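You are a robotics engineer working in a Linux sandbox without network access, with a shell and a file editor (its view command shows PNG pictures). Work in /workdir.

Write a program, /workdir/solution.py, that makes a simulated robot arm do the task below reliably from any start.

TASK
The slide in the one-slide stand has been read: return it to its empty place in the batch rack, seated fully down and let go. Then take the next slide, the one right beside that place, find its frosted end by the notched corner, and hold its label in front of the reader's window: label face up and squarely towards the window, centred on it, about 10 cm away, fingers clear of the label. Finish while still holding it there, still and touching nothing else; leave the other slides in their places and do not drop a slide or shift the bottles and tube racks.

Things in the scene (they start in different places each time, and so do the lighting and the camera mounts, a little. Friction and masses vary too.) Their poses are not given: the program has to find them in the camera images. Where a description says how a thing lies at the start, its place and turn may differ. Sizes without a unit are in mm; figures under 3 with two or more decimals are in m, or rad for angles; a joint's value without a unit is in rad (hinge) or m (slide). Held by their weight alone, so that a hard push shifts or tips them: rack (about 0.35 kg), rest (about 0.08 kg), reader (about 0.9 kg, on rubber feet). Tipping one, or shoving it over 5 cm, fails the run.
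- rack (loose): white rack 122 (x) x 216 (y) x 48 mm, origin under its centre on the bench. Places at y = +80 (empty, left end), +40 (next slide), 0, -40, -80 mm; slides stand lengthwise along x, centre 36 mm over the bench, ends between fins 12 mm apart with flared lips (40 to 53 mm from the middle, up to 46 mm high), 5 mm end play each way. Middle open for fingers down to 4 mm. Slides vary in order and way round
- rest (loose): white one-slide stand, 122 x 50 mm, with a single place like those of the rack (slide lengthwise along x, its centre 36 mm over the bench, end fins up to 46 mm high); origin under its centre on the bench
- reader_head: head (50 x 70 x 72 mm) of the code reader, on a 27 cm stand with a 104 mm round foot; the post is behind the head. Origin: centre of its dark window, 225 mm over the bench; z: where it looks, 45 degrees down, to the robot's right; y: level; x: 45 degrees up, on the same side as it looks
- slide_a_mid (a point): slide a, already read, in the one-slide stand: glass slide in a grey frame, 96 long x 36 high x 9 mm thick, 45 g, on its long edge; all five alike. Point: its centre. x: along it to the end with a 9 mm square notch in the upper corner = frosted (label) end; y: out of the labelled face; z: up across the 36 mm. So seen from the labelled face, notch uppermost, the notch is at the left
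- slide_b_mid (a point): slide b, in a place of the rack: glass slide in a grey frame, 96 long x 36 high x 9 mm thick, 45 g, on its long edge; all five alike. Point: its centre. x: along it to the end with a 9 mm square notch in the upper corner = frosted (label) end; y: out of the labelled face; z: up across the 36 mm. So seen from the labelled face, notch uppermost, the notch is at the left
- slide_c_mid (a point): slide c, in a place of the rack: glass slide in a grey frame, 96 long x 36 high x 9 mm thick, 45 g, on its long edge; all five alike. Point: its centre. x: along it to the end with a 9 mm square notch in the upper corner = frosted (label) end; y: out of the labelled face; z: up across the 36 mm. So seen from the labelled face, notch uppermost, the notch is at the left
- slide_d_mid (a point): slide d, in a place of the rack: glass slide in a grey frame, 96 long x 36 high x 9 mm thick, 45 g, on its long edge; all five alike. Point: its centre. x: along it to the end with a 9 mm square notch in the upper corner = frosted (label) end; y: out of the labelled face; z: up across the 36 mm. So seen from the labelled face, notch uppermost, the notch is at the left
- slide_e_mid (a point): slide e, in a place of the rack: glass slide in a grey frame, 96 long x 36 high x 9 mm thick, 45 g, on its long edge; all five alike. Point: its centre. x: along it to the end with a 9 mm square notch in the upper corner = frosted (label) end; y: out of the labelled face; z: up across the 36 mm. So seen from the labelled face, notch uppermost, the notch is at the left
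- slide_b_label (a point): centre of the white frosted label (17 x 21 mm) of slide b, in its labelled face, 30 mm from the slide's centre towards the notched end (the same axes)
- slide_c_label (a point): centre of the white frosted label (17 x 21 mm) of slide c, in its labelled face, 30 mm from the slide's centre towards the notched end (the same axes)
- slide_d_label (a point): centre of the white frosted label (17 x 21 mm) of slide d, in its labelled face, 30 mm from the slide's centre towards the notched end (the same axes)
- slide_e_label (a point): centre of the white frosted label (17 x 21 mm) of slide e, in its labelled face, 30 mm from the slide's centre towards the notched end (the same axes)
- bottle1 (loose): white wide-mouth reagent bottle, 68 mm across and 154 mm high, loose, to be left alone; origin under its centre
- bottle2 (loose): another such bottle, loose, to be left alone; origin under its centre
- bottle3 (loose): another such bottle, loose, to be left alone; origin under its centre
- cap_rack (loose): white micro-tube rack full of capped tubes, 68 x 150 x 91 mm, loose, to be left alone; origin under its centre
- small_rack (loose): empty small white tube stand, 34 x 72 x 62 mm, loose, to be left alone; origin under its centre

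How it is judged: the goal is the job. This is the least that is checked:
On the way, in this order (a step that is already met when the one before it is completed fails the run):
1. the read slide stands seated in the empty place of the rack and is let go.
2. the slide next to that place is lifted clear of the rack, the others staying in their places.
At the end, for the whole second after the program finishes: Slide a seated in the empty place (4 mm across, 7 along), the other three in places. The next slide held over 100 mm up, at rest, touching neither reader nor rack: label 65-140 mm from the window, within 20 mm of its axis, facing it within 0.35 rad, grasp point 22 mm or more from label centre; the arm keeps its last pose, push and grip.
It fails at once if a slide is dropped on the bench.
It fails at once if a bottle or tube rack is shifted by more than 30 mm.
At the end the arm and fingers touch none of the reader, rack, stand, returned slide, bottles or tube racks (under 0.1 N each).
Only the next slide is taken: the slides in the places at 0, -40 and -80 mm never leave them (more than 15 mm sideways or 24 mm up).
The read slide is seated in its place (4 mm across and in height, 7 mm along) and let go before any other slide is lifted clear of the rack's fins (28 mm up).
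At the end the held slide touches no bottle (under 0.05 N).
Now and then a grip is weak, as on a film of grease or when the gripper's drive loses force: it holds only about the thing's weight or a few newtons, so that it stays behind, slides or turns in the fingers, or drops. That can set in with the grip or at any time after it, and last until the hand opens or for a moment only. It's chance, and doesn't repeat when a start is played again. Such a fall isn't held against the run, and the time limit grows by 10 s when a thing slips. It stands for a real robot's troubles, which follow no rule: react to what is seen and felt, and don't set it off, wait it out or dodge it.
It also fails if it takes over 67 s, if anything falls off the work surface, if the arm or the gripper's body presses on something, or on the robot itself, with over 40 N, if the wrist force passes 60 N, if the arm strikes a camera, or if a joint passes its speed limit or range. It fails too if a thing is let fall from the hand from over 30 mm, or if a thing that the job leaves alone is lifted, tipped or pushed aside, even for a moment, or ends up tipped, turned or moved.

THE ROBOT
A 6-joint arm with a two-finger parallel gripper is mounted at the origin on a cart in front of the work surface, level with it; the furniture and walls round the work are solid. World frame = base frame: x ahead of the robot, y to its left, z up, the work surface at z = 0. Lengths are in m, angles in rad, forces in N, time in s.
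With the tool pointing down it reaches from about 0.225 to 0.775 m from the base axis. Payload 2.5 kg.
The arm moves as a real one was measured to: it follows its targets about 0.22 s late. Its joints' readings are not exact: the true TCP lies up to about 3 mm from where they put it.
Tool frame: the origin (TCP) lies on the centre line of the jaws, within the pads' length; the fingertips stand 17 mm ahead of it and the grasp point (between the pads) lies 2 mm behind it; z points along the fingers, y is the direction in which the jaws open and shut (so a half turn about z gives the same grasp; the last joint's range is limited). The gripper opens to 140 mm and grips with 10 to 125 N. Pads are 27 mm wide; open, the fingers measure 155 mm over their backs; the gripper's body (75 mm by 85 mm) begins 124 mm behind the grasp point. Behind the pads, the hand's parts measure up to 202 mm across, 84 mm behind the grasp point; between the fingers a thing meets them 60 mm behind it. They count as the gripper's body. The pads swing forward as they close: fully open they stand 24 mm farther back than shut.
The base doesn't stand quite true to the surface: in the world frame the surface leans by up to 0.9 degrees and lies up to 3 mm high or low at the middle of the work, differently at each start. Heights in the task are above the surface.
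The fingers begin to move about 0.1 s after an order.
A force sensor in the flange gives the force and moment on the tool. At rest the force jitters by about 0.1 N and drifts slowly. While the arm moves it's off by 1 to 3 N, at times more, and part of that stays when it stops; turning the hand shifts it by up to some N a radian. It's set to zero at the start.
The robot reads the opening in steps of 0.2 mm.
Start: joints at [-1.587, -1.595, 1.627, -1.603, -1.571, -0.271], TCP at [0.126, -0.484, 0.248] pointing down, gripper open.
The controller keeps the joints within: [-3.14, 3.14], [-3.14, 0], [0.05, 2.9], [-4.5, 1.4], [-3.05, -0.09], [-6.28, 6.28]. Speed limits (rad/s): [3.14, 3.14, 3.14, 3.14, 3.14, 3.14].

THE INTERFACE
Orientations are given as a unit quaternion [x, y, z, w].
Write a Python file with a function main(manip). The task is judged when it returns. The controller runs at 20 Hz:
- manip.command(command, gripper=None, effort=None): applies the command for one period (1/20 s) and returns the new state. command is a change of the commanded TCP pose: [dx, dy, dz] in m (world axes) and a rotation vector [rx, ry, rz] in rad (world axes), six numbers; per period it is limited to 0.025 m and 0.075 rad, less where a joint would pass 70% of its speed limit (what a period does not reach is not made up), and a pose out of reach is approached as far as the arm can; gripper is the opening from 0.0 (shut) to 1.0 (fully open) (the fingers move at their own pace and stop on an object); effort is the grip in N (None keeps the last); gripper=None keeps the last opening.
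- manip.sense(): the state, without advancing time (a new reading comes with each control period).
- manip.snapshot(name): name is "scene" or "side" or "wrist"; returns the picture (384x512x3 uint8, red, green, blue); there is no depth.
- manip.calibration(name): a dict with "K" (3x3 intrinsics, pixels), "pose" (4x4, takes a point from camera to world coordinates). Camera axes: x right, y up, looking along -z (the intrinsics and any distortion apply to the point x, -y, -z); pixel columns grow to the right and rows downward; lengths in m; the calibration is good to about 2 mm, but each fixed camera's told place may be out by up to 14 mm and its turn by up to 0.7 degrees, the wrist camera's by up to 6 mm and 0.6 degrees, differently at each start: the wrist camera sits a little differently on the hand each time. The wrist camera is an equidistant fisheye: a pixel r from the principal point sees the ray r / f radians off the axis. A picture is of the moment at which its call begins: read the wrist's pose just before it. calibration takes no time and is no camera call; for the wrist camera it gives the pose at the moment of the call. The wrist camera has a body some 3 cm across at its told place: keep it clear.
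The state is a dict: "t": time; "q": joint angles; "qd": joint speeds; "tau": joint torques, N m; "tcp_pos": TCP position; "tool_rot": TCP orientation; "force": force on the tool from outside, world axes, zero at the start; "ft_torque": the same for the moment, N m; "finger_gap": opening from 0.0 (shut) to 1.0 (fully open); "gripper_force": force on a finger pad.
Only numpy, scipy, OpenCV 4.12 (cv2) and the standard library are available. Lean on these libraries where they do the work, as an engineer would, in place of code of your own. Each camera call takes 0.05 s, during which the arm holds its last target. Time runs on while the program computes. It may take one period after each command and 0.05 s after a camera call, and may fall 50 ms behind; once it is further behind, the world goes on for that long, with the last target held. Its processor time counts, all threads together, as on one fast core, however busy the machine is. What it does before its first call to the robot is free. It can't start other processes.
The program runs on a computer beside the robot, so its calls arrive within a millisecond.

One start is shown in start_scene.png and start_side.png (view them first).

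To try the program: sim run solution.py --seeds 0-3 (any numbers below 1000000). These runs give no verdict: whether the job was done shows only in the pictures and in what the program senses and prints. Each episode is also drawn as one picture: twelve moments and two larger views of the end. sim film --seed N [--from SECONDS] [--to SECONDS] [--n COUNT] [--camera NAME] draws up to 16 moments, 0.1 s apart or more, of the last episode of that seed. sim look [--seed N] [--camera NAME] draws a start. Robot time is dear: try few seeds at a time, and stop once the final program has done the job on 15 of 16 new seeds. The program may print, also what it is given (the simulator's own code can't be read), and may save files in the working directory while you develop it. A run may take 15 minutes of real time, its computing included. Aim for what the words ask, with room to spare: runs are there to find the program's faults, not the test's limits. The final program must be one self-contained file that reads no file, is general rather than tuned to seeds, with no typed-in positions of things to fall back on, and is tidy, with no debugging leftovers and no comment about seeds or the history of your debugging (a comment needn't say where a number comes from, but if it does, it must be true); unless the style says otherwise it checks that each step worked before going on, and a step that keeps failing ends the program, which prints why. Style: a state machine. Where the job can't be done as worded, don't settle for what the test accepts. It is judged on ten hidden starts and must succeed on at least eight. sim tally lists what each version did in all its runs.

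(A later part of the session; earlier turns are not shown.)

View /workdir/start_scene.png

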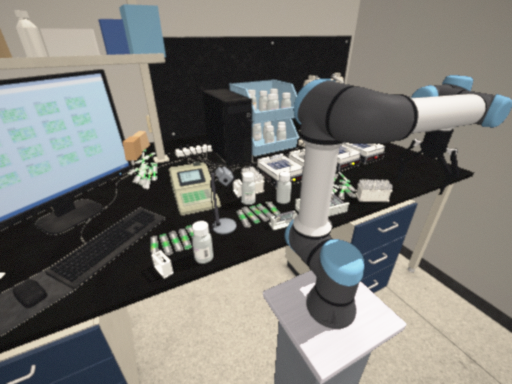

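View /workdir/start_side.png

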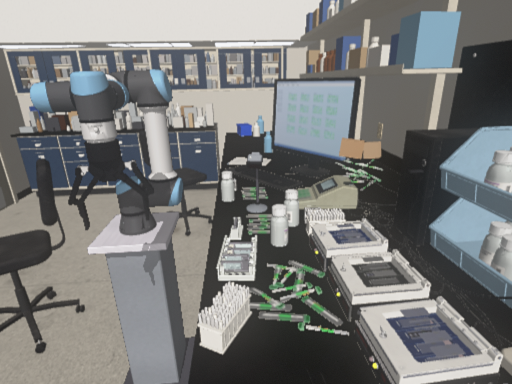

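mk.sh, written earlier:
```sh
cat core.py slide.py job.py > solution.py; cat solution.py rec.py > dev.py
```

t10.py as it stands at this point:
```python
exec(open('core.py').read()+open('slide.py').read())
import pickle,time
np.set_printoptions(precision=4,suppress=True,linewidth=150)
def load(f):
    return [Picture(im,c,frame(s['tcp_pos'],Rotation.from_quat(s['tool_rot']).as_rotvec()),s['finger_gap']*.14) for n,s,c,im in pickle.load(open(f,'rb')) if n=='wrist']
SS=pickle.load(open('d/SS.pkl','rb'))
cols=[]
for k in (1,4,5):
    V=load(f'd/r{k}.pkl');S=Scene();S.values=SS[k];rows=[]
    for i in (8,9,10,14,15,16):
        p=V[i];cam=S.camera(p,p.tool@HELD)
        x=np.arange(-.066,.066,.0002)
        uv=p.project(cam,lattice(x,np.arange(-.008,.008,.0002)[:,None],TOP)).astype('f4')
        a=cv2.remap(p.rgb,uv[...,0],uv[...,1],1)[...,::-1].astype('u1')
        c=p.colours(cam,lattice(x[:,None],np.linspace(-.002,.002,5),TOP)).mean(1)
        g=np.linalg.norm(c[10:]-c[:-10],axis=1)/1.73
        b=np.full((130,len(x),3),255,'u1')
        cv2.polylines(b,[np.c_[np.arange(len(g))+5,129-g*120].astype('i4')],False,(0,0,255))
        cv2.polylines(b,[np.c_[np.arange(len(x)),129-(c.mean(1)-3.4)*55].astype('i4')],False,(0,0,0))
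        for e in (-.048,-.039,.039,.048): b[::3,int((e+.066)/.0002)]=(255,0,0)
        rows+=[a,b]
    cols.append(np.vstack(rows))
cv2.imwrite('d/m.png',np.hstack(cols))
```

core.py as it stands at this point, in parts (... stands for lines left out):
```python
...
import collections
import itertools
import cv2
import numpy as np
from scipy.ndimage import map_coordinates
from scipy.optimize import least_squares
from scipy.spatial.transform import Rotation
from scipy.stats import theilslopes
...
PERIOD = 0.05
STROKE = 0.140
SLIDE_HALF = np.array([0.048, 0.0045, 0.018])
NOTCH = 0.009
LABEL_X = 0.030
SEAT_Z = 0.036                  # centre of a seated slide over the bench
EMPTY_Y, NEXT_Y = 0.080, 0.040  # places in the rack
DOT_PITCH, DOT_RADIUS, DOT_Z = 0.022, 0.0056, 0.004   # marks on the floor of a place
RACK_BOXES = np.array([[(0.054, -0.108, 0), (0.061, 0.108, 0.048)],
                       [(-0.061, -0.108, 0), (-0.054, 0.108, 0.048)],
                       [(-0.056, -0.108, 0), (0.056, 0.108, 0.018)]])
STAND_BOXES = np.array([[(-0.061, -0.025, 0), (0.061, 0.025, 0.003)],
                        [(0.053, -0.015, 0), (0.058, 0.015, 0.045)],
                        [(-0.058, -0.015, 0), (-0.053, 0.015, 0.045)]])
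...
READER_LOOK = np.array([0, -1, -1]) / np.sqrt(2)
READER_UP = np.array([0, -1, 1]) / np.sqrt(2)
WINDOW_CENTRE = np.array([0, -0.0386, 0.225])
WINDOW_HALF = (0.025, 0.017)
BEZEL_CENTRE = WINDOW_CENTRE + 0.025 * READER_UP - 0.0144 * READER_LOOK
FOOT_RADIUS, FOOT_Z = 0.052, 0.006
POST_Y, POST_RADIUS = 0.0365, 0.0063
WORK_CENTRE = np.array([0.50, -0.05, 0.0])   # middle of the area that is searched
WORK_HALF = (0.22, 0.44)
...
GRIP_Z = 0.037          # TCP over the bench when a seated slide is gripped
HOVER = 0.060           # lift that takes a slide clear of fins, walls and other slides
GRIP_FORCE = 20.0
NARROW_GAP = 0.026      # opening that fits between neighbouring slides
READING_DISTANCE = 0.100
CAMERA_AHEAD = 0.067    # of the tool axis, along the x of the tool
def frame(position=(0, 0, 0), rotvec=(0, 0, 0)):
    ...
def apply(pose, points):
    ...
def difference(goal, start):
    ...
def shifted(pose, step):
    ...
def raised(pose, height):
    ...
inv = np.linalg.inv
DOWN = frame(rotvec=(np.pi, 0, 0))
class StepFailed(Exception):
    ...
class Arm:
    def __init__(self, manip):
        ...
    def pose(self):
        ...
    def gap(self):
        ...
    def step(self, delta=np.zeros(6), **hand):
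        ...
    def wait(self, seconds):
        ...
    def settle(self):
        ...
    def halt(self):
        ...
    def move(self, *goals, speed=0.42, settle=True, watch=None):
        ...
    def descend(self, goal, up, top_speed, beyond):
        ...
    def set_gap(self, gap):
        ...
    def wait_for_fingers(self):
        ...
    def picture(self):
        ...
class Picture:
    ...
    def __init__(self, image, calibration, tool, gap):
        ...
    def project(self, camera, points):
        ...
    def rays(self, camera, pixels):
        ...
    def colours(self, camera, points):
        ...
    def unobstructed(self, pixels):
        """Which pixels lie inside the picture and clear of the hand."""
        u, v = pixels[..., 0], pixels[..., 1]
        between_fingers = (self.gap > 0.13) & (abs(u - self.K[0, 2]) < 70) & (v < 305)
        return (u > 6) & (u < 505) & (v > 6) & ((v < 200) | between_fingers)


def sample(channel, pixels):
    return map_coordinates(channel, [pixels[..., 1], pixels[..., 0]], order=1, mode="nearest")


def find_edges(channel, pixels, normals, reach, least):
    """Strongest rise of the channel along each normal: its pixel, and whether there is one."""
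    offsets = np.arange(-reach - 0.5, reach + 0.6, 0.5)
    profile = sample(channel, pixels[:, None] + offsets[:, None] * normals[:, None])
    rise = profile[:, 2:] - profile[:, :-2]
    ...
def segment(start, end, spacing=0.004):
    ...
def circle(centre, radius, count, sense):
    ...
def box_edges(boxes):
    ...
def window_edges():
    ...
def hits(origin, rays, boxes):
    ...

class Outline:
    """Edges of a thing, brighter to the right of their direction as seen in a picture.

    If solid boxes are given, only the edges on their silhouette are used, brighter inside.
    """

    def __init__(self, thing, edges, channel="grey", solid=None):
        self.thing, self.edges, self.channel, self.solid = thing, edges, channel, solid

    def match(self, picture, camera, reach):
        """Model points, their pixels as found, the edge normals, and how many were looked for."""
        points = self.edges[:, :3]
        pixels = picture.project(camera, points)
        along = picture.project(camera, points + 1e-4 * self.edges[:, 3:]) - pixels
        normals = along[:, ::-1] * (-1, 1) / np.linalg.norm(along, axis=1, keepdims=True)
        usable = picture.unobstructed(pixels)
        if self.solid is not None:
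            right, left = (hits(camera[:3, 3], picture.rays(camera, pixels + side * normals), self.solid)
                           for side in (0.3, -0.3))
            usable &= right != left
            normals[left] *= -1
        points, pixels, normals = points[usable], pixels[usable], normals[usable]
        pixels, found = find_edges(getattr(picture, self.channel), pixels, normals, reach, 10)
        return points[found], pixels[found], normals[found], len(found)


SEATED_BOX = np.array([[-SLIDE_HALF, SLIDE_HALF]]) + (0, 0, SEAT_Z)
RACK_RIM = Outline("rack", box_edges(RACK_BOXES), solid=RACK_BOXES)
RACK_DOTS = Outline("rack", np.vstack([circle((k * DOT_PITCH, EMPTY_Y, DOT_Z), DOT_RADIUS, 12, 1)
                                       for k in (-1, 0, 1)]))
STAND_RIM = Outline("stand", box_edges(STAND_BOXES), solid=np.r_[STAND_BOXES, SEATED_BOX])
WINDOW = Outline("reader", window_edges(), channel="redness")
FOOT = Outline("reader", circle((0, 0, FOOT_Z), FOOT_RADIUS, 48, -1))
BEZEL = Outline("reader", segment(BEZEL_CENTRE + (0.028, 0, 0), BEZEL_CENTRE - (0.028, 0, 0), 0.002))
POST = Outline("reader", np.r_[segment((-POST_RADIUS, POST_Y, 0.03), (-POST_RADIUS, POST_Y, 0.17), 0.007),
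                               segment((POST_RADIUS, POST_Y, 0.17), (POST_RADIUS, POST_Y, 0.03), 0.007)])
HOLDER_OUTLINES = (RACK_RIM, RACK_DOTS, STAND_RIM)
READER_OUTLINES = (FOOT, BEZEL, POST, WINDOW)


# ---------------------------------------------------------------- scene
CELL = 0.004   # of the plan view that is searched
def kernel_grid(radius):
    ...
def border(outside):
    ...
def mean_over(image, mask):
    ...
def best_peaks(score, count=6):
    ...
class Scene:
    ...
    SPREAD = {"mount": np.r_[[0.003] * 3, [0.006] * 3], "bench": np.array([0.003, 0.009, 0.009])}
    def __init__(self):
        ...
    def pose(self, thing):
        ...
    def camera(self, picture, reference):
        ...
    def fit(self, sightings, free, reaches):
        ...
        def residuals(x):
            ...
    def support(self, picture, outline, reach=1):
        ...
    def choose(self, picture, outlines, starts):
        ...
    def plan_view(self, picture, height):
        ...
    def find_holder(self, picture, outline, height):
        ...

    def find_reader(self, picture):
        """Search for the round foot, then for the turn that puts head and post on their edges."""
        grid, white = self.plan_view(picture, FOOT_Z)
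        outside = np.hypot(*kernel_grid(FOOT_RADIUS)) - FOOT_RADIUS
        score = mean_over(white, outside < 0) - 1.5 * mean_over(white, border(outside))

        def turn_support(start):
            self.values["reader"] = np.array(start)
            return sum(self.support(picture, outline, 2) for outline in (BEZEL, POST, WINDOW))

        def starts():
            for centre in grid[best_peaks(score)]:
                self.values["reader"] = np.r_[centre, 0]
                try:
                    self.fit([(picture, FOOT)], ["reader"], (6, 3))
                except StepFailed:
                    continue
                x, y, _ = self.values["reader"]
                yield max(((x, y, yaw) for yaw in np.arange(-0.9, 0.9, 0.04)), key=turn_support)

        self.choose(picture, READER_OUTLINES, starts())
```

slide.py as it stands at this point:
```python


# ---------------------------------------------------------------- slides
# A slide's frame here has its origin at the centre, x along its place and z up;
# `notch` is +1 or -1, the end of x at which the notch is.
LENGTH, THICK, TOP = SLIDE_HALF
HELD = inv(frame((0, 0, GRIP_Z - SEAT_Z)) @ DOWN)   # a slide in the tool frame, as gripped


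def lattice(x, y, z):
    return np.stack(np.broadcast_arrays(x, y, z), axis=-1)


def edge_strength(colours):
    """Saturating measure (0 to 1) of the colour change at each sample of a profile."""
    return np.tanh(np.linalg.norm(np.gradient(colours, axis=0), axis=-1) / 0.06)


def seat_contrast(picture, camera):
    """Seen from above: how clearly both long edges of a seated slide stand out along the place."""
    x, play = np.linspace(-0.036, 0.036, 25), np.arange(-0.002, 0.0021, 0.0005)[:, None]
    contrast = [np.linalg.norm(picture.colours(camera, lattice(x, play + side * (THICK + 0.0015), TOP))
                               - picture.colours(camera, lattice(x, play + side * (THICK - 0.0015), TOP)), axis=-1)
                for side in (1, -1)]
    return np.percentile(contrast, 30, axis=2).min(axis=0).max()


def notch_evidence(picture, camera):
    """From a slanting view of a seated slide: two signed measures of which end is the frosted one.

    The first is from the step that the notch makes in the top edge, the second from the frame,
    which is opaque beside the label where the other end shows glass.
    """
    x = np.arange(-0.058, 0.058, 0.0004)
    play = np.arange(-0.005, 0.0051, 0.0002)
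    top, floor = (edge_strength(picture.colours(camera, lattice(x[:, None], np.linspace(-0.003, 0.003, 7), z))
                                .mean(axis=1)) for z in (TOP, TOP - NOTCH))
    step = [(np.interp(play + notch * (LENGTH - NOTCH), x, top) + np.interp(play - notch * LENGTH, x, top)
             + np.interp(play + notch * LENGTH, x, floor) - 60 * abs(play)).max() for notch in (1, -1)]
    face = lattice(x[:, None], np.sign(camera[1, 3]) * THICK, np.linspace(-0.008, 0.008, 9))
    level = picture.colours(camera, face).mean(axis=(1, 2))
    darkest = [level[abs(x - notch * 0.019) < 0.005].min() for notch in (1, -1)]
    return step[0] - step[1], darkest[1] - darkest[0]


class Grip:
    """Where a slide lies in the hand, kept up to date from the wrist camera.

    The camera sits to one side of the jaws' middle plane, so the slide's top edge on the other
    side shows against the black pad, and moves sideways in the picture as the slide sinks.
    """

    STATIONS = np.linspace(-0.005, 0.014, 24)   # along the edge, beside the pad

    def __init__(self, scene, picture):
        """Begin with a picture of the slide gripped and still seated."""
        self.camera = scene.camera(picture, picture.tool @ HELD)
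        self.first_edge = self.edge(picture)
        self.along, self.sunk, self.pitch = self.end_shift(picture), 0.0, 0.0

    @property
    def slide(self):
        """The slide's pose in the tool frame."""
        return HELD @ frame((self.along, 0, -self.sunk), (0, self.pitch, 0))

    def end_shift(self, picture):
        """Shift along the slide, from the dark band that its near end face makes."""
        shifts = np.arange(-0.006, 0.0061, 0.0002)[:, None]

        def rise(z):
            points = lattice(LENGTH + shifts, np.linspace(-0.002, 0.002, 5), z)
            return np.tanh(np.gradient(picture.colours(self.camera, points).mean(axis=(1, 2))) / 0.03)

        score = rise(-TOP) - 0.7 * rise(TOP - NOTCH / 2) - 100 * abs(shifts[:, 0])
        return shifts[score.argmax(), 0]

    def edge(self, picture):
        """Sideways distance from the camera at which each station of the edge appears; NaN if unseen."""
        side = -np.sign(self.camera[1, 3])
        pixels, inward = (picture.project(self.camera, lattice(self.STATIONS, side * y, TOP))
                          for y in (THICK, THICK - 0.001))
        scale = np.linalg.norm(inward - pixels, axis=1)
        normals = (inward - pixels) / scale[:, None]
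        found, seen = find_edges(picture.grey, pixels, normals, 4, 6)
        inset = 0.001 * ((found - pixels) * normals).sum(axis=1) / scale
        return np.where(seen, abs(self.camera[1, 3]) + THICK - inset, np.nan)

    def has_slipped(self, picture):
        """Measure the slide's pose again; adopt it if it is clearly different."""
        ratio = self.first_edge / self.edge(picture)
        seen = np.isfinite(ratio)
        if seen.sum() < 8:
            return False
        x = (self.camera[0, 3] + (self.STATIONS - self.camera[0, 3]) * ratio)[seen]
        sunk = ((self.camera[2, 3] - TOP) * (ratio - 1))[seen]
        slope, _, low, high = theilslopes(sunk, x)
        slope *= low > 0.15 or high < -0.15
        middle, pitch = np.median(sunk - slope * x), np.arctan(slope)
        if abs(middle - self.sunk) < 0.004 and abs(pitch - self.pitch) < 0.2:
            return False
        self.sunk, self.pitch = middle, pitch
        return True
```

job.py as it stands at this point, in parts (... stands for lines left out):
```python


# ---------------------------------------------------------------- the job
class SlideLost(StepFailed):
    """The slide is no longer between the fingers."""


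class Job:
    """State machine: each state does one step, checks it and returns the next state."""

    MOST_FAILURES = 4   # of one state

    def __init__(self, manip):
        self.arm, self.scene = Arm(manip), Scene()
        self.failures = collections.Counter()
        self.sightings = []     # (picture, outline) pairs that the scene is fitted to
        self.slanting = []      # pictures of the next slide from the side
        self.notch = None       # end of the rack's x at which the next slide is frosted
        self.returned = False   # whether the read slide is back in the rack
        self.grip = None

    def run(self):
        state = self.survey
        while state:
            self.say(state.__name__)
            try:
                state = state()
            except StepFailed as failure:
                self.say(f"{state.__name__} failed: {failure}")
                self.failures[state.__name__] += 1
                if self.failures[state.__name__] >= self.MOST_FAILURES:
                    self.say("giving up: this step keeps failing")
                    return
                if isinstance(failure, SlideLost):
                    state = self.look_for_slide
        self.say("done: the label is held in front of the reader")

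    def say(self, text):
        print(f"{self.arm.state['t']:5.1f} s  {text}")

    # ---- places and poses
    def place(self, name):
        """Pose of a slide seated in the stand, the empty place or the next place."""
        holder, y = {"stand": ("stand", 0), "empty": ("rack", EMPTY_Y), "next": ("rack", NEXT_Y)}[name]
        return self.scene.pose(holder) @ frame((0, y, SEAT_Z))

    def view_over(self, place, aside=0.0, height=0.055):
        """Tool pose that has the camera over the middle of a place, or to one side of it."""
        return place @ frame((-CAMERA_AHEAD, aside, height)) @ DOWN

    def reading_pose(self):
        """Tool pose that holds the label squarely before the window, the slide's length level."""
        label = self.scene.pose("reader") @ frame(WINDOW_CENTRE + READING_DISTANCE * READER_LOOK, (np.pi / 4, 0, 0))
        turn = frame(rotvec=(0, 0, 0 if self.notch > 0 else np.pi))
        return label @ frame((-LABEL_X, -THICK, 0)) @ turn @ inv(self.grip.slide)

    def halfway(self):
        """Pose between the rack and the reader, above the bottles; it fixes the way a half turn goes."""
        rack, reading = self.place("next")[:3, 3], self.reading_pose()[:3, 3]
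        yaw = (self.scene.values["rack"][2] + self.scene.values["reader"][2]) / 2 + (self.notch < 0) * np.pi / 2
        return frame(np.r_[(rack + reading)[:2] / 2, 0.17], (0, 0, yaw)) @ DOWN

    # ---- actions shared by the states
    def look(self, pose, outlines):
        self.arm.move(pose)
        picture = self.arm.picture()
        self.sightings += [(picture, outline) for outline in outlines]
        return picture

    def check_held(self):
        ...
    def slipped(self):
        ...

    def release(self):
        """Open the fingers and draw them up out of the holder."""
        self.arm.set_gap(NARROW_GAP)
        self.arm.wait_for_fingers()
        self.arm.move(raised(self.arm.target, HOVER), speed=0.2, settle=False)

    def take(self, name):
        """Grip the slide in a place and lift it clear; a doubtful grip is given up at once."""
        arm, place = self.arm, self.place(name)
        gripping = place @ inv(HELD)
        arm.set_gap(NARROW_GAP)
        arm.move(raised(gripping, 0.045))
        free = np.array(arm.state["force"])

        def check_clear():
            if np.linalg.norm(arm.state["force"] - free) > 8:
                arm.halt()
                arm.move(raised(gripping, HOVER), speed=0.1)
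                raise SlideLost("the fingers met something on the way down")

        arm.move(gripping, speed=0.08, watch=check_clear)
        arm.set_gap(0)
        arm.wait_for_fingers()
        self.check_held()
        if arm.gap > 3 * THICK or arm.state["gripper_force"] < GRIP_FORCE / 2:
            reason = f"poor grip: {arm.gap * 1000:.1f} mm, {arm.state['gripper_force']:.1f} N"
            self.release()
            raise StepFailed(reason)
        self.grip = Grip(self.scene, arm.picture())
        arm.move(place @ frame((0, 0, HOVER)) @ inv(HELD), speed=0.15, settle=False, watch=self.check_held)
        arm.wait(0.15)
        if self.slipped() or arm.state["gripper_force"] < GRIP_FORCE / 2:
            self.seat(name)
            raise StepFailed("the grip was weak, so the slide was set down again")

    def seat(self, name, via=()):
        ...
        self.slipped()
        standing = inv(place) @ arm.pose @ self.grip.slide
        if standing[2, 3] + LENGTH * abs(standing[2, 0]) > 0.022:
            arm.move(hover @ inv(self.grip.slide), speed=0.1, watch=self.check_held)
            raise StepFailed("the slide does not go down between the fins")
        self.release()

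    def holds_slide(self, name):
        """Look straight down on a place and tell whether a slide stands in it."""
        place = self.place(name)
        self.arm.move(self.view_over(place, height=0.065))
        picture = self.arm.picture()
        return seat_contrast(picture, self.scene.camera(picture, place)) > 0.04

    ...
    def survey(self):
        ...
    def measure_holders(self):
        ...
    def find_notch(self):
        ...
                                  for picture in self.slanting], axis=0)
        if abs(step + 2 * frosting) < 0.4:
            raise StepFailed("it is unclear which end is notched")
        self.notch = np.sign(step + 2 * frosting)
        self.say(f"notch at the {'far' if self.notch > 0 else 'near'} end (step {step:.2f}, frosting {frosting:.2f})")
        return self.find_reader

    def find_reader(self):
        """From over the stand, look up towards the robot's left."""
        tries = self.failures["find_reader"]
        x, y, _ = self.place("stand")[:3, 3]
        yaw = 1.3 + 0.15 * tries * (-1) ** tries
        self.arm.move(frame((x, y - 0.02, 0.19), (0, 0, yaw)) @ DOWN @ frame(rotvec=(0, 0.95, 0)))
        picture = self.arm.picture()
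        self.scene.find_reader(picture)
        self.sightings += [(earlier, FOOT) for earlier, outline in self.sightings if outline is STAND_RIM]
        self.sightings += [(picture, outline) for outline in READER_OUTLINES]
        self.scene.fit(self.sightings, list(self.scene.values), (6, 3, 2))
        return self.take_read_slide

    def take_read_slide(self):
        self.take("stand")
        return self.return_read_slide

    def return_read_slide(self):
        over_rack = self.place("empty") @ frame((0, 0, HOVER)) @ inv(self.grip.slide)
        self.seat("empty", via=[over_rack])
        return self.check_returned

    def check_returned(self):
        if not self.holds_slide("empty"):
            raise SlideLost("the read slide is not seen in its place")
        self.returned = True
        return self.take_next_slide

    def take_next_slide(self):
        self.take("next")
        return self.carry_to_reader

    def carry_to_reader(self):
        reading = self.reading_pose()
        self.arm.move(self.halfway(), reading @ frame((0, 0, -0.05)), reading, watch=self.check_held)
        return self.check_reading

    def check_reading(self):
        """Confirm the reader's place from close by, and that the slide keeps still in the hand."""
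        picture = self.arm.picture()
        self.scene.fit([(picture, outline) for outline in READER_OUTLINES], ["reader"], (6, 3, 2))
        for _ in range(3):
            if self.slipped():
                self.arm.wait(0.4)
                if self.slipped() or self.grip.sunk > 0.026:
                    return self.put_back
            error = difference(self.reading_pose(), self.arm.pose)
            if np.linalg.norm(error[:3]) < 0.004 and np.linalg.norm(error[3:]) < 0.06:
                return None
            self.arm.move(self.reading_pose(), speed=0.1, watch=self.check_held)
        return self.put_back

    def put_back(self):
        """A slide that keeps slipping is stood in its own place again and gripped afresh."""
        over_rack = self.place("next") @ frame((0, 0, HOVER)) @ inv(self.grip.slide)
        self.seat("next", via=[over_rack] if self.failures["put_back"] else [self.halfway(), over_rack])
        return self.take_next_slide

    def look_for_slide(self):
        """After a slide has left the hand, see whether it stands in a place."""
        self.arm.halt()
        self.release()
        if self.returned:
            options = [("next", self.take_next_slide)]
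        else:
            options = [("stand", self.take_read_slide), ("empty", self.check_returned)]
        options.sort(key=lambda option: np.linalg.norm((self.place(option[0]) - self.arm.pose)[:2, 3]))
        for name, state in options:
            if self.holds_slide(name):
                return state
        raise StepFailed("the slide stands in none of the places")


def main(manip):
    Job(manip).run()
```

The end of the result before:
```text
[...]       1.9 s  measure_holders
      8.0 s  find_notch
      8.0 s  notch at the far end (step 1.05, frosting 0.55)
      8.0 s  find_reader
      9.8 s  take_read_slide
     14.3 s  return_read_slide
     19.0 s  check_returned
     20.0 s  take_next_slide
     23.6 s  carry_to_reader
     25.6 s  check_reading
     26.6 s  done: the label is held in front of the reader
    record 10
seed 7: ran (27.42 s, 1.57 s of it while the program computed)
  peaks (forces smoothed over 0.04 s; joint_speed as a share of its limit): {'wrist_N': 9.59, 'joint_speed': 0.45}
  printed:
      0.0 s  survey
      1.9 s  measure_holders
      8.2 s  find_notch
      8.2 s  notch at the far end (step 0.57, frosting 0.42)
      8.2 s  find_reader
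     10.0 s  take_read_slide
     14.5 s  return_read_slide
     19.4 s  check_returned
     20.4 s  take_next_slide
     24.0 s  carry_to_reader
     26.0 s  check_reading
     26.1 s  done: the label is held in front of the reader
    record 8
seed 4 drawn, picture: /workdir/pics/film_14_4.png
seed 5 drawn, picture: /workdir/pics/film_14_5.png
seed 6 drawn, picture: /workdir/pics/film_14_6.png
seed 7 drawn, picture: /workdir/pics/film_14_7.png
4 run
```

```bash
cd /workdir; cat > t14.py <<'E'
import sys
exec(open('solution.py').read());exec(open('t10.py').read().split('SS=')[0].split('\n',1)[1])
ims=[]
for k in map(int,sys.argv[1:]):
    V=load(f'd/r{k}.pkl');S=Scene()
    S.find_holder(V[0],RACK_RIM,.03);S.find_holder(V[0],STAND_RIM,.015);S.values['stand'][2]%=np.pi
    s=[(p,o) for p in V[:4] for o in HOLDER_OUTLINES]
    S.fit(s,['mount','bench','rack','stand'],(8,4,2))
    S.find_reader(V[4]);print(k,S.values['reader'],S.values['mount'][:3])
    s+=[(V[4],o) for o in READER_OUTLINES]+[(p,FOOT) for p in V[:4]]
    S.fit(s,list(S.values),(6,3,2));sup=lambda p:[round(S.support(p,o),2) for o in READER_OUTLINES]
    print(' ',S.values['reader'],S.values['mount'][:3],S.values['bench'],sup(V[4]),sup(V[-1]))
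    p=V[-1]
    def draw(p):
        im=cv2.resize((255*(p.rgb[...,::-1]/255)**.6).astype('u1'),None,fx=2,fy=2)
        for o in READER_OUTLINES:
            for q in p.project(S.camera(p,S.pose('reader')),o.edges[:,:3]): cv2.circle(im,tuple(int(x) for x in q*2+1),1,(0,0,255),-1)
        return im
    ims.append(np.hstack([draw(V[4])[:480,350:850],draw(p)[130:610]]))
    old=S.values['reader'].copy();S.fit([(p,o) for o in READER_OUTLINES],['reader'],(6,3,2));print('  single',S.values['reader']-old,sup(p))
    S.values['reader']=old;S.fit(s+[(p,o) for o in READER_OUTLINES],list(S.values),(6,3,2));print('  joint',S.values['reader']-old,S.values['mount'][:3],sup(p))
cv2.imwrite('d/m.png',np.vstack(ims))
E
OPENBLAS_NUM_THREADS=1 python3 t14.py 9 7 10 8
```

View /workdir/d/m.png

View /workdir/pics/film_14_4.png

```text
9 [ 0.5697  0.1852 -0.0718] [-0.0002 -0.0008 -0.0002]
  [ 0.5652  0.178  -0.0928] [ 0.0001 -0.0018  0.0042] [ 0.0043 -0.0008  0.011 ] [0.73, 1.0, 0.47, 0.59] [0.64, 0.0, 0.0, 0.0]
  single [-0.002  -0.0014 -0.0636] [0.45, 0.0, 0.0, 0.0]
  joint [-0.0001 -0.0002 -0.0016] [ 0.0001 -0.0018  0.004 ] [0.68, 0.0, 0.0, 0.0]
7 [ 0.5423  0.1734 -0.2711] [-0.0022 -0.0034  0.0008]
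  [ 0.5418  0.1722 -0.2815] [-0.0019 -0.0038  0.0018] [-0.0002  0.0124 -0.0003] [0.94, 1.0, 0.03, 0.94] [0.83, 0.53, 0.0, 0.42]
  single [-0.0005  0.0003  0.0081] [0.83, 0.58, 0.0, 0.48]
  joint [-0.0003 -0.0002  0.0034] [-0.0014 -0.0037  0.0015] [0.83, 1.0, 0.03, 0.87]
10 [0.5975 0.1475 0.1461] [-0.0021  0.0012 -0.0005]
  [0.5993 0.1521 0.1279] [-0.0019  0.0018 -0.0037] [0.0037 0.0033 0.0101] [0.77, 0.79, 0.35, 0.62] [0.45, 0.27, 0.03, 0.06]
  single [-0.0017  0.0005  0.1248] [0.67, 1.0, 0.23, 0.6]
  joint [-0.0006 -0.0007  0.1208] [-0.002   0.0018 -0.0037] [0.65, 0.93, 0.17, 0.9]
8 [ 0.5486  0.1683 -0.1637] [ 0.002   0.0008 -0.0011]
  [ 0.5479  0.1676 -0.1637] [ 0.0025  0.0005 -0.0007] [ 0.0019  0.0132 -0.005 ] [0.94, 1.0, 0.12, 1.0] [0.76, 0.75, 0.03, 0.7]
  single [-0.001   0.0005  0.0174] [0.67, 1.0, 0.1, 0.95]
  joint [-0.0002 -0.0002  0.0049] [ 0.0027  0.0006 -0.0009] [0.78, 1.0, 0.03, 0.95]
```

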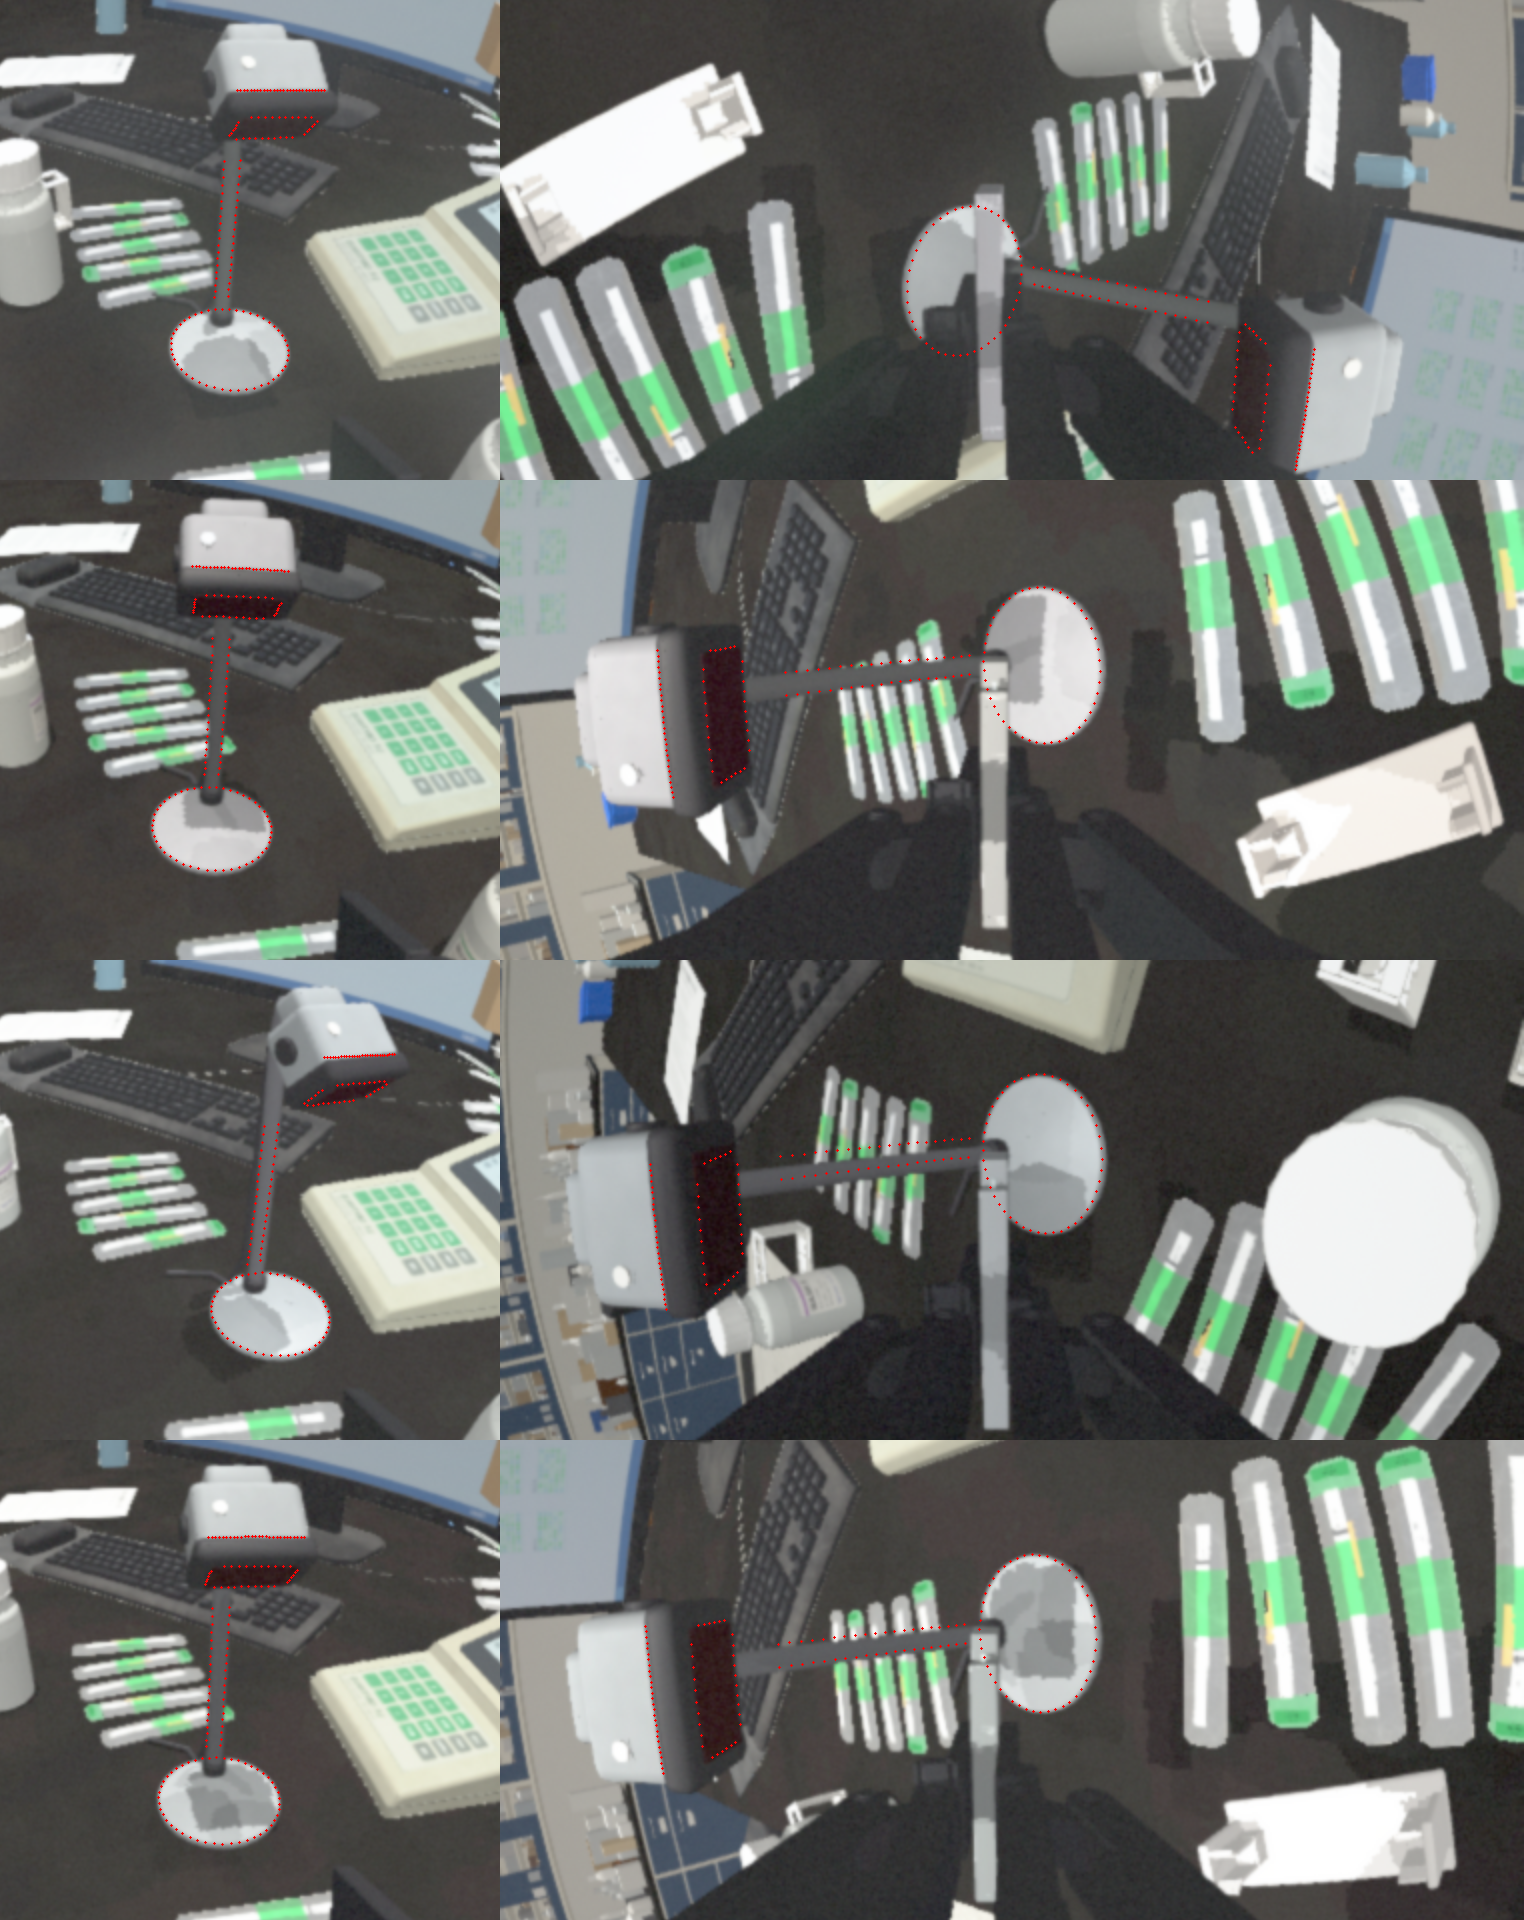

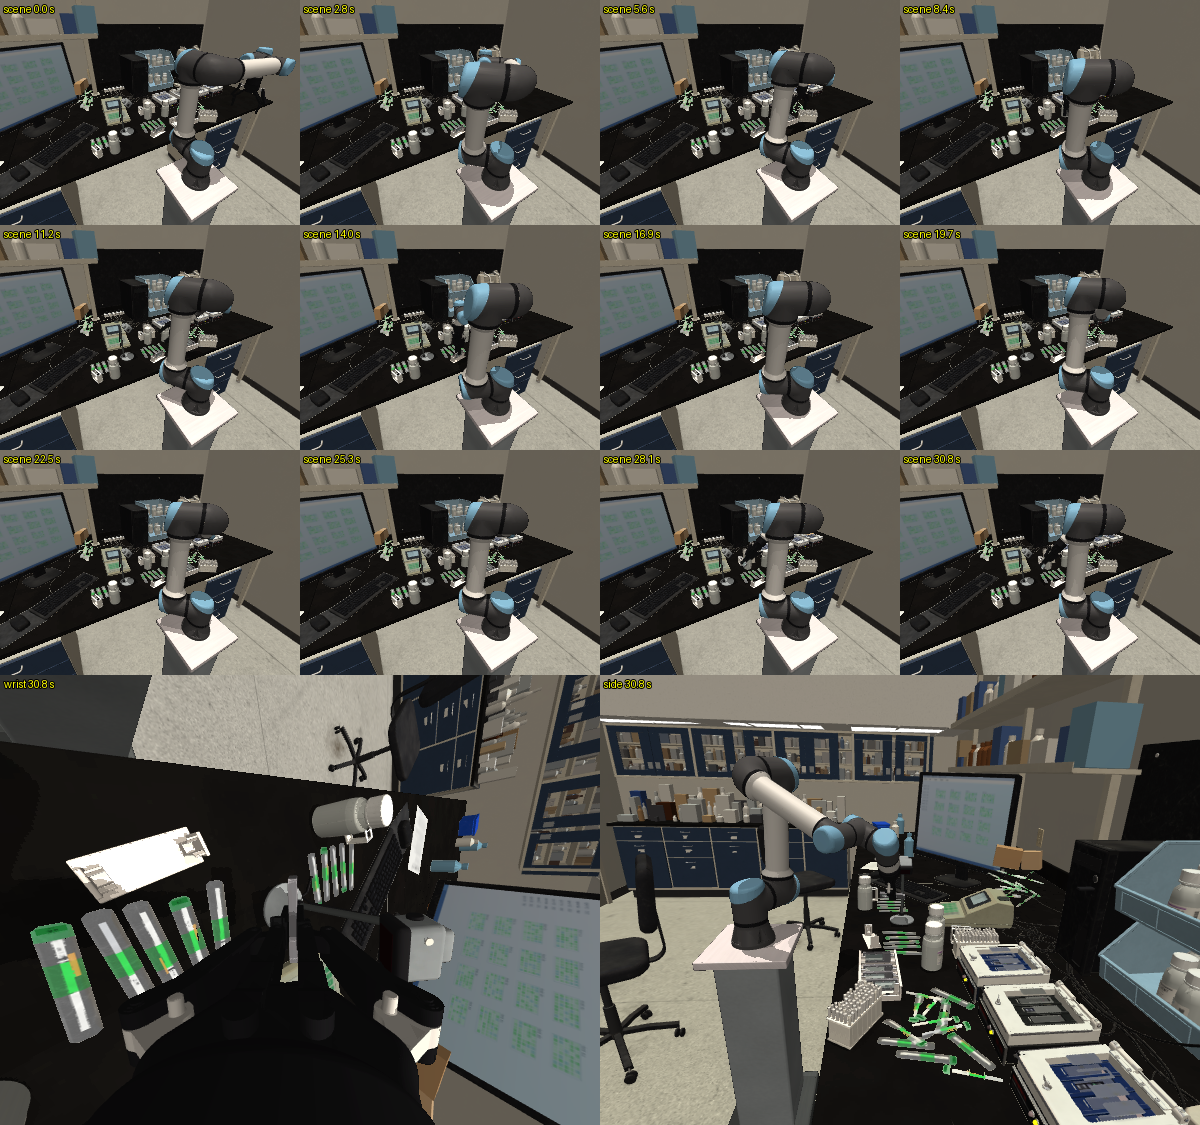

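```bash
cd /workdir; python3 - <<'E'
def edit(f,pairs):
    s=open(f).read()
    for p in pairs:
        if len(p)==2:
            assert s.count(p[0])==1,p[0]
            s=s.replace(*p)
        else:
            i=s.index(p[0]);j=s.index(p[1],i);s=s[:i]+p[2]+s[j:]
    open(f,'w').write(s)
edit('core.py',[
("        between_fingers =","\n\n\ndef sample",'''        aside = abs(u - self.K[0, 2])
        if self.gap > 0.13:
            hand = np.where(aside < 70, 305, 200)
        else:
            hand = np.maximum(200, 190 + 0.55 * aside * (self.gap < 0.035))
        return (u > 6) & (u < 505) & (v > 6) & (v < hand)'''),
('channel="grey", solid=None):','channel="grey", solid=None, contrast=10):'),
("self.thing, self.edges, self.channel, self.solid = thing, edges, channel, solid","self.thing, self.edges, self.solid = thing, edges, solid\n        self.channel, self.contrast = channel, contrast"),
("normals, reach, 10)","normals, reach, self.contrast)"),
("(POST_RADIUS, POST_Y, 0.03), 0.007)])","(POST_RADIUS, POST_Y, 0.03), 0.007)],\n               contrast=4)"),
])
edit('slide.py',[
("        self.along, self.sunk, self.pitch = self.end_shift(picture), 0.0, 0.0\n","        self.along = self.sunk = self.pitch = 0.0\n        self.along = self.end_shift(picture)\n"),
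('''            points = lattice(LENGTH + shifts, np.linspace(-0.002, 0.002, 5), z)
''','''            corner = apply(inv(HELD) @ self.slide, (LENGTH, 0, z))
            points = corner + lattice(shifts, np.linspace(-0.002, 0.002, 5), 0)
'''),
('"""Shift along the slide, from','"""Further shift along the slide, from'),
("        self.sunk, self.pitch = middle, pitch\n","        self.sunk, self.pitch = middle, pitch\n        self.along += self.end_shift(picture)\n"),
])
edit('job.py',[
("        self.returned = False   # whether the read slide is back in the rack\n","        self.source = \"stand\"   # place of the slide that is being handled\n"),
("    def reading_pose(self):","    # ---- actions",'''    def label_pose(self):
        """Where a label facing its own y is to be: squarely before the window, x level."""
        return self.scene.pose("reader") @ frame(WINDOW_CENTRE + READING_DISTANCE * READER_LOOK, (np.pi / 4, 0, 0))

    def reading_pose(self):
        """Tool pose that holds the label there."""
        turn = frame(rotvec=(0, 0, 0 if self.notch > 0 else np.pi))
        return self.label_pose() @ frame((-LABEL_X, -THICK, 0)) @ turn @ inv(self.grip.slide)

    def route_to_reader(self):
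        """Two poses above the bottles; the first fixes which way round a half turn goes."""
        rack, reading = self.place("next"), self.reading_pose()
        yaw = (self.scene.values["rack"][2] + self.scene.values["reader"][2]) / 2 + (self.notch < 0) * np.pi / 2
        halfway = frame(np.r_[(rack + reading)[:2, 3] / 2, 0.2], (0, 0, yaw)) @ DOWN
        return [halfway, raised(reading @ frame((0, 0, -0.04)), 0.035)]

    def route_back(self):
        """The part of that route that lies between the hand and the rack, in reverse."""
        if self.source != "next":
            return []
        rack = self.place("next")[:2, 3]
        distance = np.linalg.norm(self.arm.pose[:2, 3] - rack)
        return [pose for pose in self.route_to_reader()[::-1]
                if np.linalg.norm(pose[:2, 3] - rack) < distance + 0.02] if distance > 0.1 else []

'''),
("    def take(self, name):","    def holds_slide",'''    def take(self):
        """Grip the slide in its place and lift it clear; tell whether the grip has held."""
        arm, place = self.arm, self.place(self.source)
        gripping = place @ inv(HELD)
        arm.set_gap(NARROW_GAP)
        arm.move(raised(gripping, 0.045))
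        free = np.array(arm.state["force"])

        def check_clear():
            if np.linalg.norm(arm.state["force"] - free) > 8:
                raise SlideLost("the fingers met something on the way down")

        arm.move(gripping, speed=0.08, watch=check_clear)
        arm.set_gap(0)
        arm.wait_for_fingers()
        self.check_held()
        if arm.gap > 3 * THICK or arm.state["gripper_force"] < GRIP_FORCE / 2:
            reason = f"poor grip: {arm.gap * 1000:.1f} mm, {arm.state['gripper_force']:.1f} N"
            self.release()
            raise StepFailed(reason)
        self.grip = Grip(self.scene, arm.picture())
        arm.move(place @ frame((0, 0, HOVER)) @ inv(HELD), speed=0.15, settle=False, watch=self.check_held)
        arm.wait(0.15)
        return not self.slipped() and arm.state["gripper_force"] > GRIP_FORCE / 2

    def seat(self, name, tries, via=()):
        """Bring the held slide over a place, lower it until it stands, and let go.

        Further tries are made a little to either end, in case an end wall was in the way.
        """
        arm, place = self.arm, self.place(name) @ frame(((0, 0.004, -0.004)[tries % 3], 0, 0))
        hover = place @ frame((0, 0, HOVER - 0.012))
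        arm.move(*via, hover @ inv(self.grip.slide), watch=self.check_held)
        if self.slipped():
            arm.move(hover @ inv(self.grip.slide), speed=0.1, watch=self.check_held)
        seated, up = place @ inv(self.grip.slide), place[:3, 2]
        touched = arm.descend(seated, up, 0.08, 0.003)
        if touched is not None and touched > 0.004:
            arm.move(raised(arm.target, 0.002))
            arm.descend(seated, up, 0.012, 0.003)
        self.slipped()
        standing = inv(place) @ arm.pose @ self.grip.slide
        if standing[2, 3] + LENGTH * abs(standing[2, 0]) > 0.022:
            arm.move(hover @ inv(self.grip.slide), speed=0.1, watch=self.check_held)
            raise StepFailed("the slide does not go down between the fins")
        self.release()

'''),
("    def find_reader(self):","def main",'''    def find_reader(self):
        """From over the stand, look up towards the robot's left."""
        tries = self.failures["find_reader"]
        x, y, _ = self.place("stand")[:3, 3]
        yaw = 1.3 + 0.15 * tries * (-1) ** tries
        self.arm.move(frame((x, y - 0.02, 0.19), (0, 0, yaw)) @ DOWN @ frame(rotvec=(0, 0.95, 0)))
        self.arm.set_gap(NARROW_GAP)
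        far = self.arm.picture()
        self.scene.find_reader(far)
        self.arm.move(raised(self.label_pose() @ frame((-0.06, 0, 0.05)), 0.02) @ DOWN)
        near = self.arm.picture()
        self.scene.find_reader_turn([far, near])
        sightings = [(earlier, FOOT) for earlier, outline in self.sightings if outline is STAND_RIM]
        sightings += itertools.product((far, near), READER_OUTLINES)
        self.scene.fit(self.sightings + sightings, list(self.scene.values), (6, 3, 2))
        if min(self.scene.support(near, outline, 2) for outline in (FOOT, BEZEL)) < 0.5:
            raise StepFailed("the reader does not fit the pictures")
        return self.take_read_slide

    def take_read_slide(self):
        return self.return_read_slide if self.take() else self.put_back

    def return_read_slide(self):
        over_rack = self.place("empty") @ frame((0, 0, HOVER)) @ inv(self.grip.slide)
        self.seat("empty", self.failures["return_read_slide"], via=[over_rack])
        return self.check_returned

    def check_returned(self):
        if not self.holds_slide("empty"):
            raise SlideLost("the read slide is not seen in its place")
        self.source = "next"
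        return self.take_next_slide

    def take_next_slide(self):
        return self.carry_to_reader if self.take() else self.put_back

    def carry_to_reader(self):
        self.arm.move(*self.route_to_reader(), self.reading_pose(), watch=self.check_held)
        return self.check_reading

    def check_reading(self):
        """Confirm that the reader is where it was, and that the slide keeps still in the hand."""
        picture = self.arm.picture()
        if self.scene.support(picture, BEZEL, 4) < 0.3:
            self.scene.fit([(picture, outline) for outline in READER_OUTLINES], ["reader"], (10, 5, 2))
        for _ in range(3):
            if self.slipped():
                self.arm.wait(0.4)
                if self.slipped() or self.grip.sunk > 0.026:
                    break
            error = difference(self.reading_pose(), self.arm.pose)
            if np.linalg.norm(error[:3]) < 0.004 and np.linalg.norm(error[3:]) < 0.06:
                return None
            self.arm.move(self.reading_pose(), speed=0.1, watch=self.check_held)
        return self.put_back

    def put_back(self):
        """A slide in a weak grip is stood in its place again, to be gripped afresh."""
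        via = self.route_back()
        if via:
            via.append(self.place("next") @ frame((0, 0, HOVER)) @ inv(self.grip.slide))
        self.seat(self.source, self.failures["put_back"], via)
        self.count_failure("gripping", "the grip was weak")
        return self.take_read_slide if self.source == "stand" else self.take_next_slide

    def look_for_slide(self):
        """After a slide has left the hand, see whether it stands in a place."""
        self.arm.halt()
        self.release()
        if self.source == "next":
            options = [("next", self.take_next_slide)]
        else:
            options = [("stand", self.take_read_slide), ("empty", self.check_returned)]
        options.sort(key=lambda option: np.linalg.norm((self.place(option[0]) - self.arm.pose)[:2, 3]))
        for name, state in options:
            if self.holds_slide(name):
                return state
        raise GiveUp("the slide has fallen and stands in none of the places")


'''),
("        self.arm.move(self.view_over(place, height=0.065))","        self.arm.move(*self.route_back(), self.view_over(place, height=0.065))"),
("    def run(self):","    def say",'''    def run(self):
        state = self.survey
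        while state:
            self.say(state.__name__)
            try:
                state = state()
            except StepFailed as failure:
                self.count_failure(state.__name__, failure)
                if isinstance(failure, SlideLost):
                    state = self.look_for_slide
        self.say("done: the label is held in front of the reader")

    def count_failure(self, step, reason):
        self.say(f"{step} failed: {reason}")
        self.failures[step] += 1
        if self.failures[step] >= self.MOST_FAILURES:
            raise GiveUp(f"{step} keeps failing: {reason}")

'''),
("class Job:",'class GiveUp(Exception):\n    """The job cannot go on."""\n\n\nclass Job:'),
("    Job(manip).run()","    try:\n        Job(manip).run()\n    except GiveUp as reason:\n        print(f\"stopped: {reason}\")"),
("        self.arm.set_gap(NARROW_GAP)\n        far = self.arm.picture()\n        self.scene.find_reader(far)\n","        far = self.arm.picture()\n        self.scene.find_reader(far)\n        self.arm.set_gap(NARROW_GAP)\n"),
("        yaw = 1.3 + 0.15","        self.arm.set_gap(STROKE)\n        yaw = 1.3 + 0.15"),
])
edit('core.py',[
("        def turn_support(start):","        def starts",""),
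('''                x, y, _ = self.values["reader"]
                yield max(((x, y, yaw) for yaw in np.arange(-0.9, 0.9, 0.04)), key=turn_support)

        self.choose(picture, READER_OUTLINES, starts())
''','''                self.find_reader_turn([picture])
                yield self.values["reader"]

        self.choose(picture, READER_OUTLINES, starts())

    def find_reader_turn(self, pictures):
        x, y, _ = self.values["reader"]

        def support(yaw):
            self.values["reader"] = np.array([x, y, yaw])
            return sum(self.support(picture, outline, 2)
                       for picture in pictures for outline in (BEZEL, POST, WINDOW))

        self.values["reader"] = np.array([x, y, max(np.arange(-0.9, 0.9, 0.04), key=support)])
''')])
E
cat > rec.py <<'E'

_main=main
_run=Job.run
def run2(self):
    try: _run(self)
    finally:
        np.set_printoptions(precision=4,suppress=True,linewidth=150)
        S=self.scene;print({k:v for k,v in S.values.items()})
        if self.grip:
            p=self.arm.picture();print('along',round(self.grip.along,4),'final support',[round(S.support(p,o),2) for o in READER_OUTLINES])
            keep=dict(S.values);L=self.arm.pose@self.grip.slide
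            try:
                S.fit([(p,o) for o in READER_OUTLINES],['reader'],(6,3,2))
                E=inv(S.pose('reader')@frame(WINDOW_CENTRE,(np.pi/4,0,0)))@L
                print('label in window frame',apply(E,np.array([LABEL_X,THICK,0])*self.notch),'normal',E[:3,1]*self.notch)
            except StepFailed: pass
            self.arm.manip.snapshot('scene');self.arm.manip.snapshot('side')
Job.run=run2
def main(manip):
    import pickle,glob,traceback
    out=[];log=[]
    class P:
        def command(s,*a,**k):
            r=manip.command(*a,**k);log.append(r);return r
        def sense(s): return manip.sense()
        def calibration(s,n): return manip.calibration(n)
        def snapshot(s,n):
            a,c=manip.sense(),manip.calibration(n);im=manip.snapshot(n);out.append((n,a,c,im));return im
    try: _main(P())
    finally:
        g=[x['gripper_force'] for x in log if .05<x['finger_gap']<.07];print('grip force',np.round(np.percentile(g,[0,5,50]),1) if g else None)
        k=len(glob.glob('d/r*.pkl'));pickle.dump(out,open('d/r%d.pkl'%k,'wb'));pickle.dump(log,open('d/l%d.pkl'%k,'wb'));print('record',k)
E
sh mk.sh; sim run dev.py --seeds 6,4,8,9 | grep -vE ' s  [a-z_]+$'
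```

```text
seed 6: ran (29.55 s, 1.7 s of it while the program computed)
  peaks (forces smoothed over 0.04 s; joint_speed as a share of its limit): {'wrist_N': 10.19, 'joint_speed': 0.54}
  printed:
      8.0 s  notch at the far end (step 0.81, frosting 0.55)
     28.1 s  done: the label is held in front of the reader
    {'mount': array([-0.0017,  0.0018, -0.0037,  0.0071, -0.0005, -0.011 ]), 'bench': array([0.0041, 0.0049, 0.0098]), 'rack': array([ 0.4708, -0.2552, -0.0432]), 'stand': array([ 0.4351, -0.0355,  1.4649]), 'reader': array([0.599 , 0.1516, 0.2319])}
    along -0.0 final support [0.64, 1.0, 0.07, 0.94]
    label in window frame [-0.0014 -0.1001  0.0002] normal [0.0143 0.9999 0.    ]
    grip force [21.5 21.5 21.5]
    record 12
seed 4: ran (31.72 s, 1.57 s of it while the program computed)
  peaks (forces smoothed over 0.04 s; joint_speed as a share of its limit): {'wrist_N': 11.51, 'joint_speed': 0.56}
  printed:
      8.3 s  notch at the near end (step -1.11, frosting -0.39)
     30.2 s  done: the label is held in front of the reader
    {'mount': array([ 0.0006, -0.0018,  0.0038,  0.0063,  0.0024, -0.0135]), 'bench': array([0.0043, 0.001 , 0.0089]), 'rack': array([ 0.4546, -0.2872,  0.0149]), 'stand': array([ 0.4339, -0.0193,  1.7789]), 'reader': array([ 0.5648,  0.1776, -0.0635])}
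    along -0.0002 final support [0.54, 0.94, 0.4, 0.94]
    label in window frame [ 0.0016 -0.0987 -0.0012] normal [-0.01  1.    0.  ]
    grip force [21.5 21.5 21.5]
    record 11
seed 8: ran (36.58 s, 1.68 s of it while the program computed)
  peaks (forces smoothed over 0.04 s; joint_speed as a share of its limit): {'wrist_N': 12.65, 'joint_speed': 0.52}
  printed:
      8.2 s  notch at the far end (step 0.82, frosting 0.57)
     29.8 s  gripping failed: the grip was weak
     35.1 s  done: the label is held in front of the reader
    {'mount': array([ 0.0029,  0.0022, -0.0003,  0.0056,  0.0063, -0.0014]), 'bench': array([0.0018, 0.0017, 0.0039]), 'rack': array([ 0.4348, -0.3007, -0.0371]), 'stand': array([ 0.4165, -0.0833,  1.4774]), 'reader': array([0.4708, 0.1417, 0.0854])}
    along -0.0 final support [0.59, 0.96, 0.38, 1.0]
    label in window frame [-0.001  -0.0996 -0.0004] normal [ 0.0084  1.     -0.    ]
    grip force [ 7.1  7.1 21.4]
    record 13
seed 9: ran (31.95 s, 1.9 s of it while the program computed)
  peaks (forces smoothed over 0.04 s; joint_speed as a share of its limit): {'wrist_N': 13.83, 'joint_speed': 0.54}
  printed:
      8.3 s  notch at the far end (step 0.79, frosting 0.33)
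     28.5 s  the slide has slipped: -2 mm down, turned -0.71 rad
     30.4 s  done: the label is held in front of the reader
    {'mount': array([-0.002 ,  0.0028, -0.0006, -0.004 ,  0.0037, -0.0071]), 'bench': array([ 0.0014, -0.0049,  0.0044]), 'rack': array([ 0.4693, -0.2673, -0.1827]), 'stand': array([ 0.4346, -0.0766,  1.3365]), 'reader': array([0.5287, 0.1747, 0.2106])}
    along -0.0028 final support [0.77, 0.89, 0.0, 0.44]
    label in window frame [-0.0048 -0.1002  0.0002] normal [0.0382 0.9993 0.0007]
    grip force [21.4 21.4 21.6]
    record 14
seed 4 drawn, picture: /workdir/pics/film_18_4.png
seed 6 drawn, picture: /workdir/pics/film_18_6.png
seed 8 drawn, picture: /workdir/pics/film_18_8.png
seed 9 drawn, picture: /workdir/pics/film_18_9.png
4 run
```

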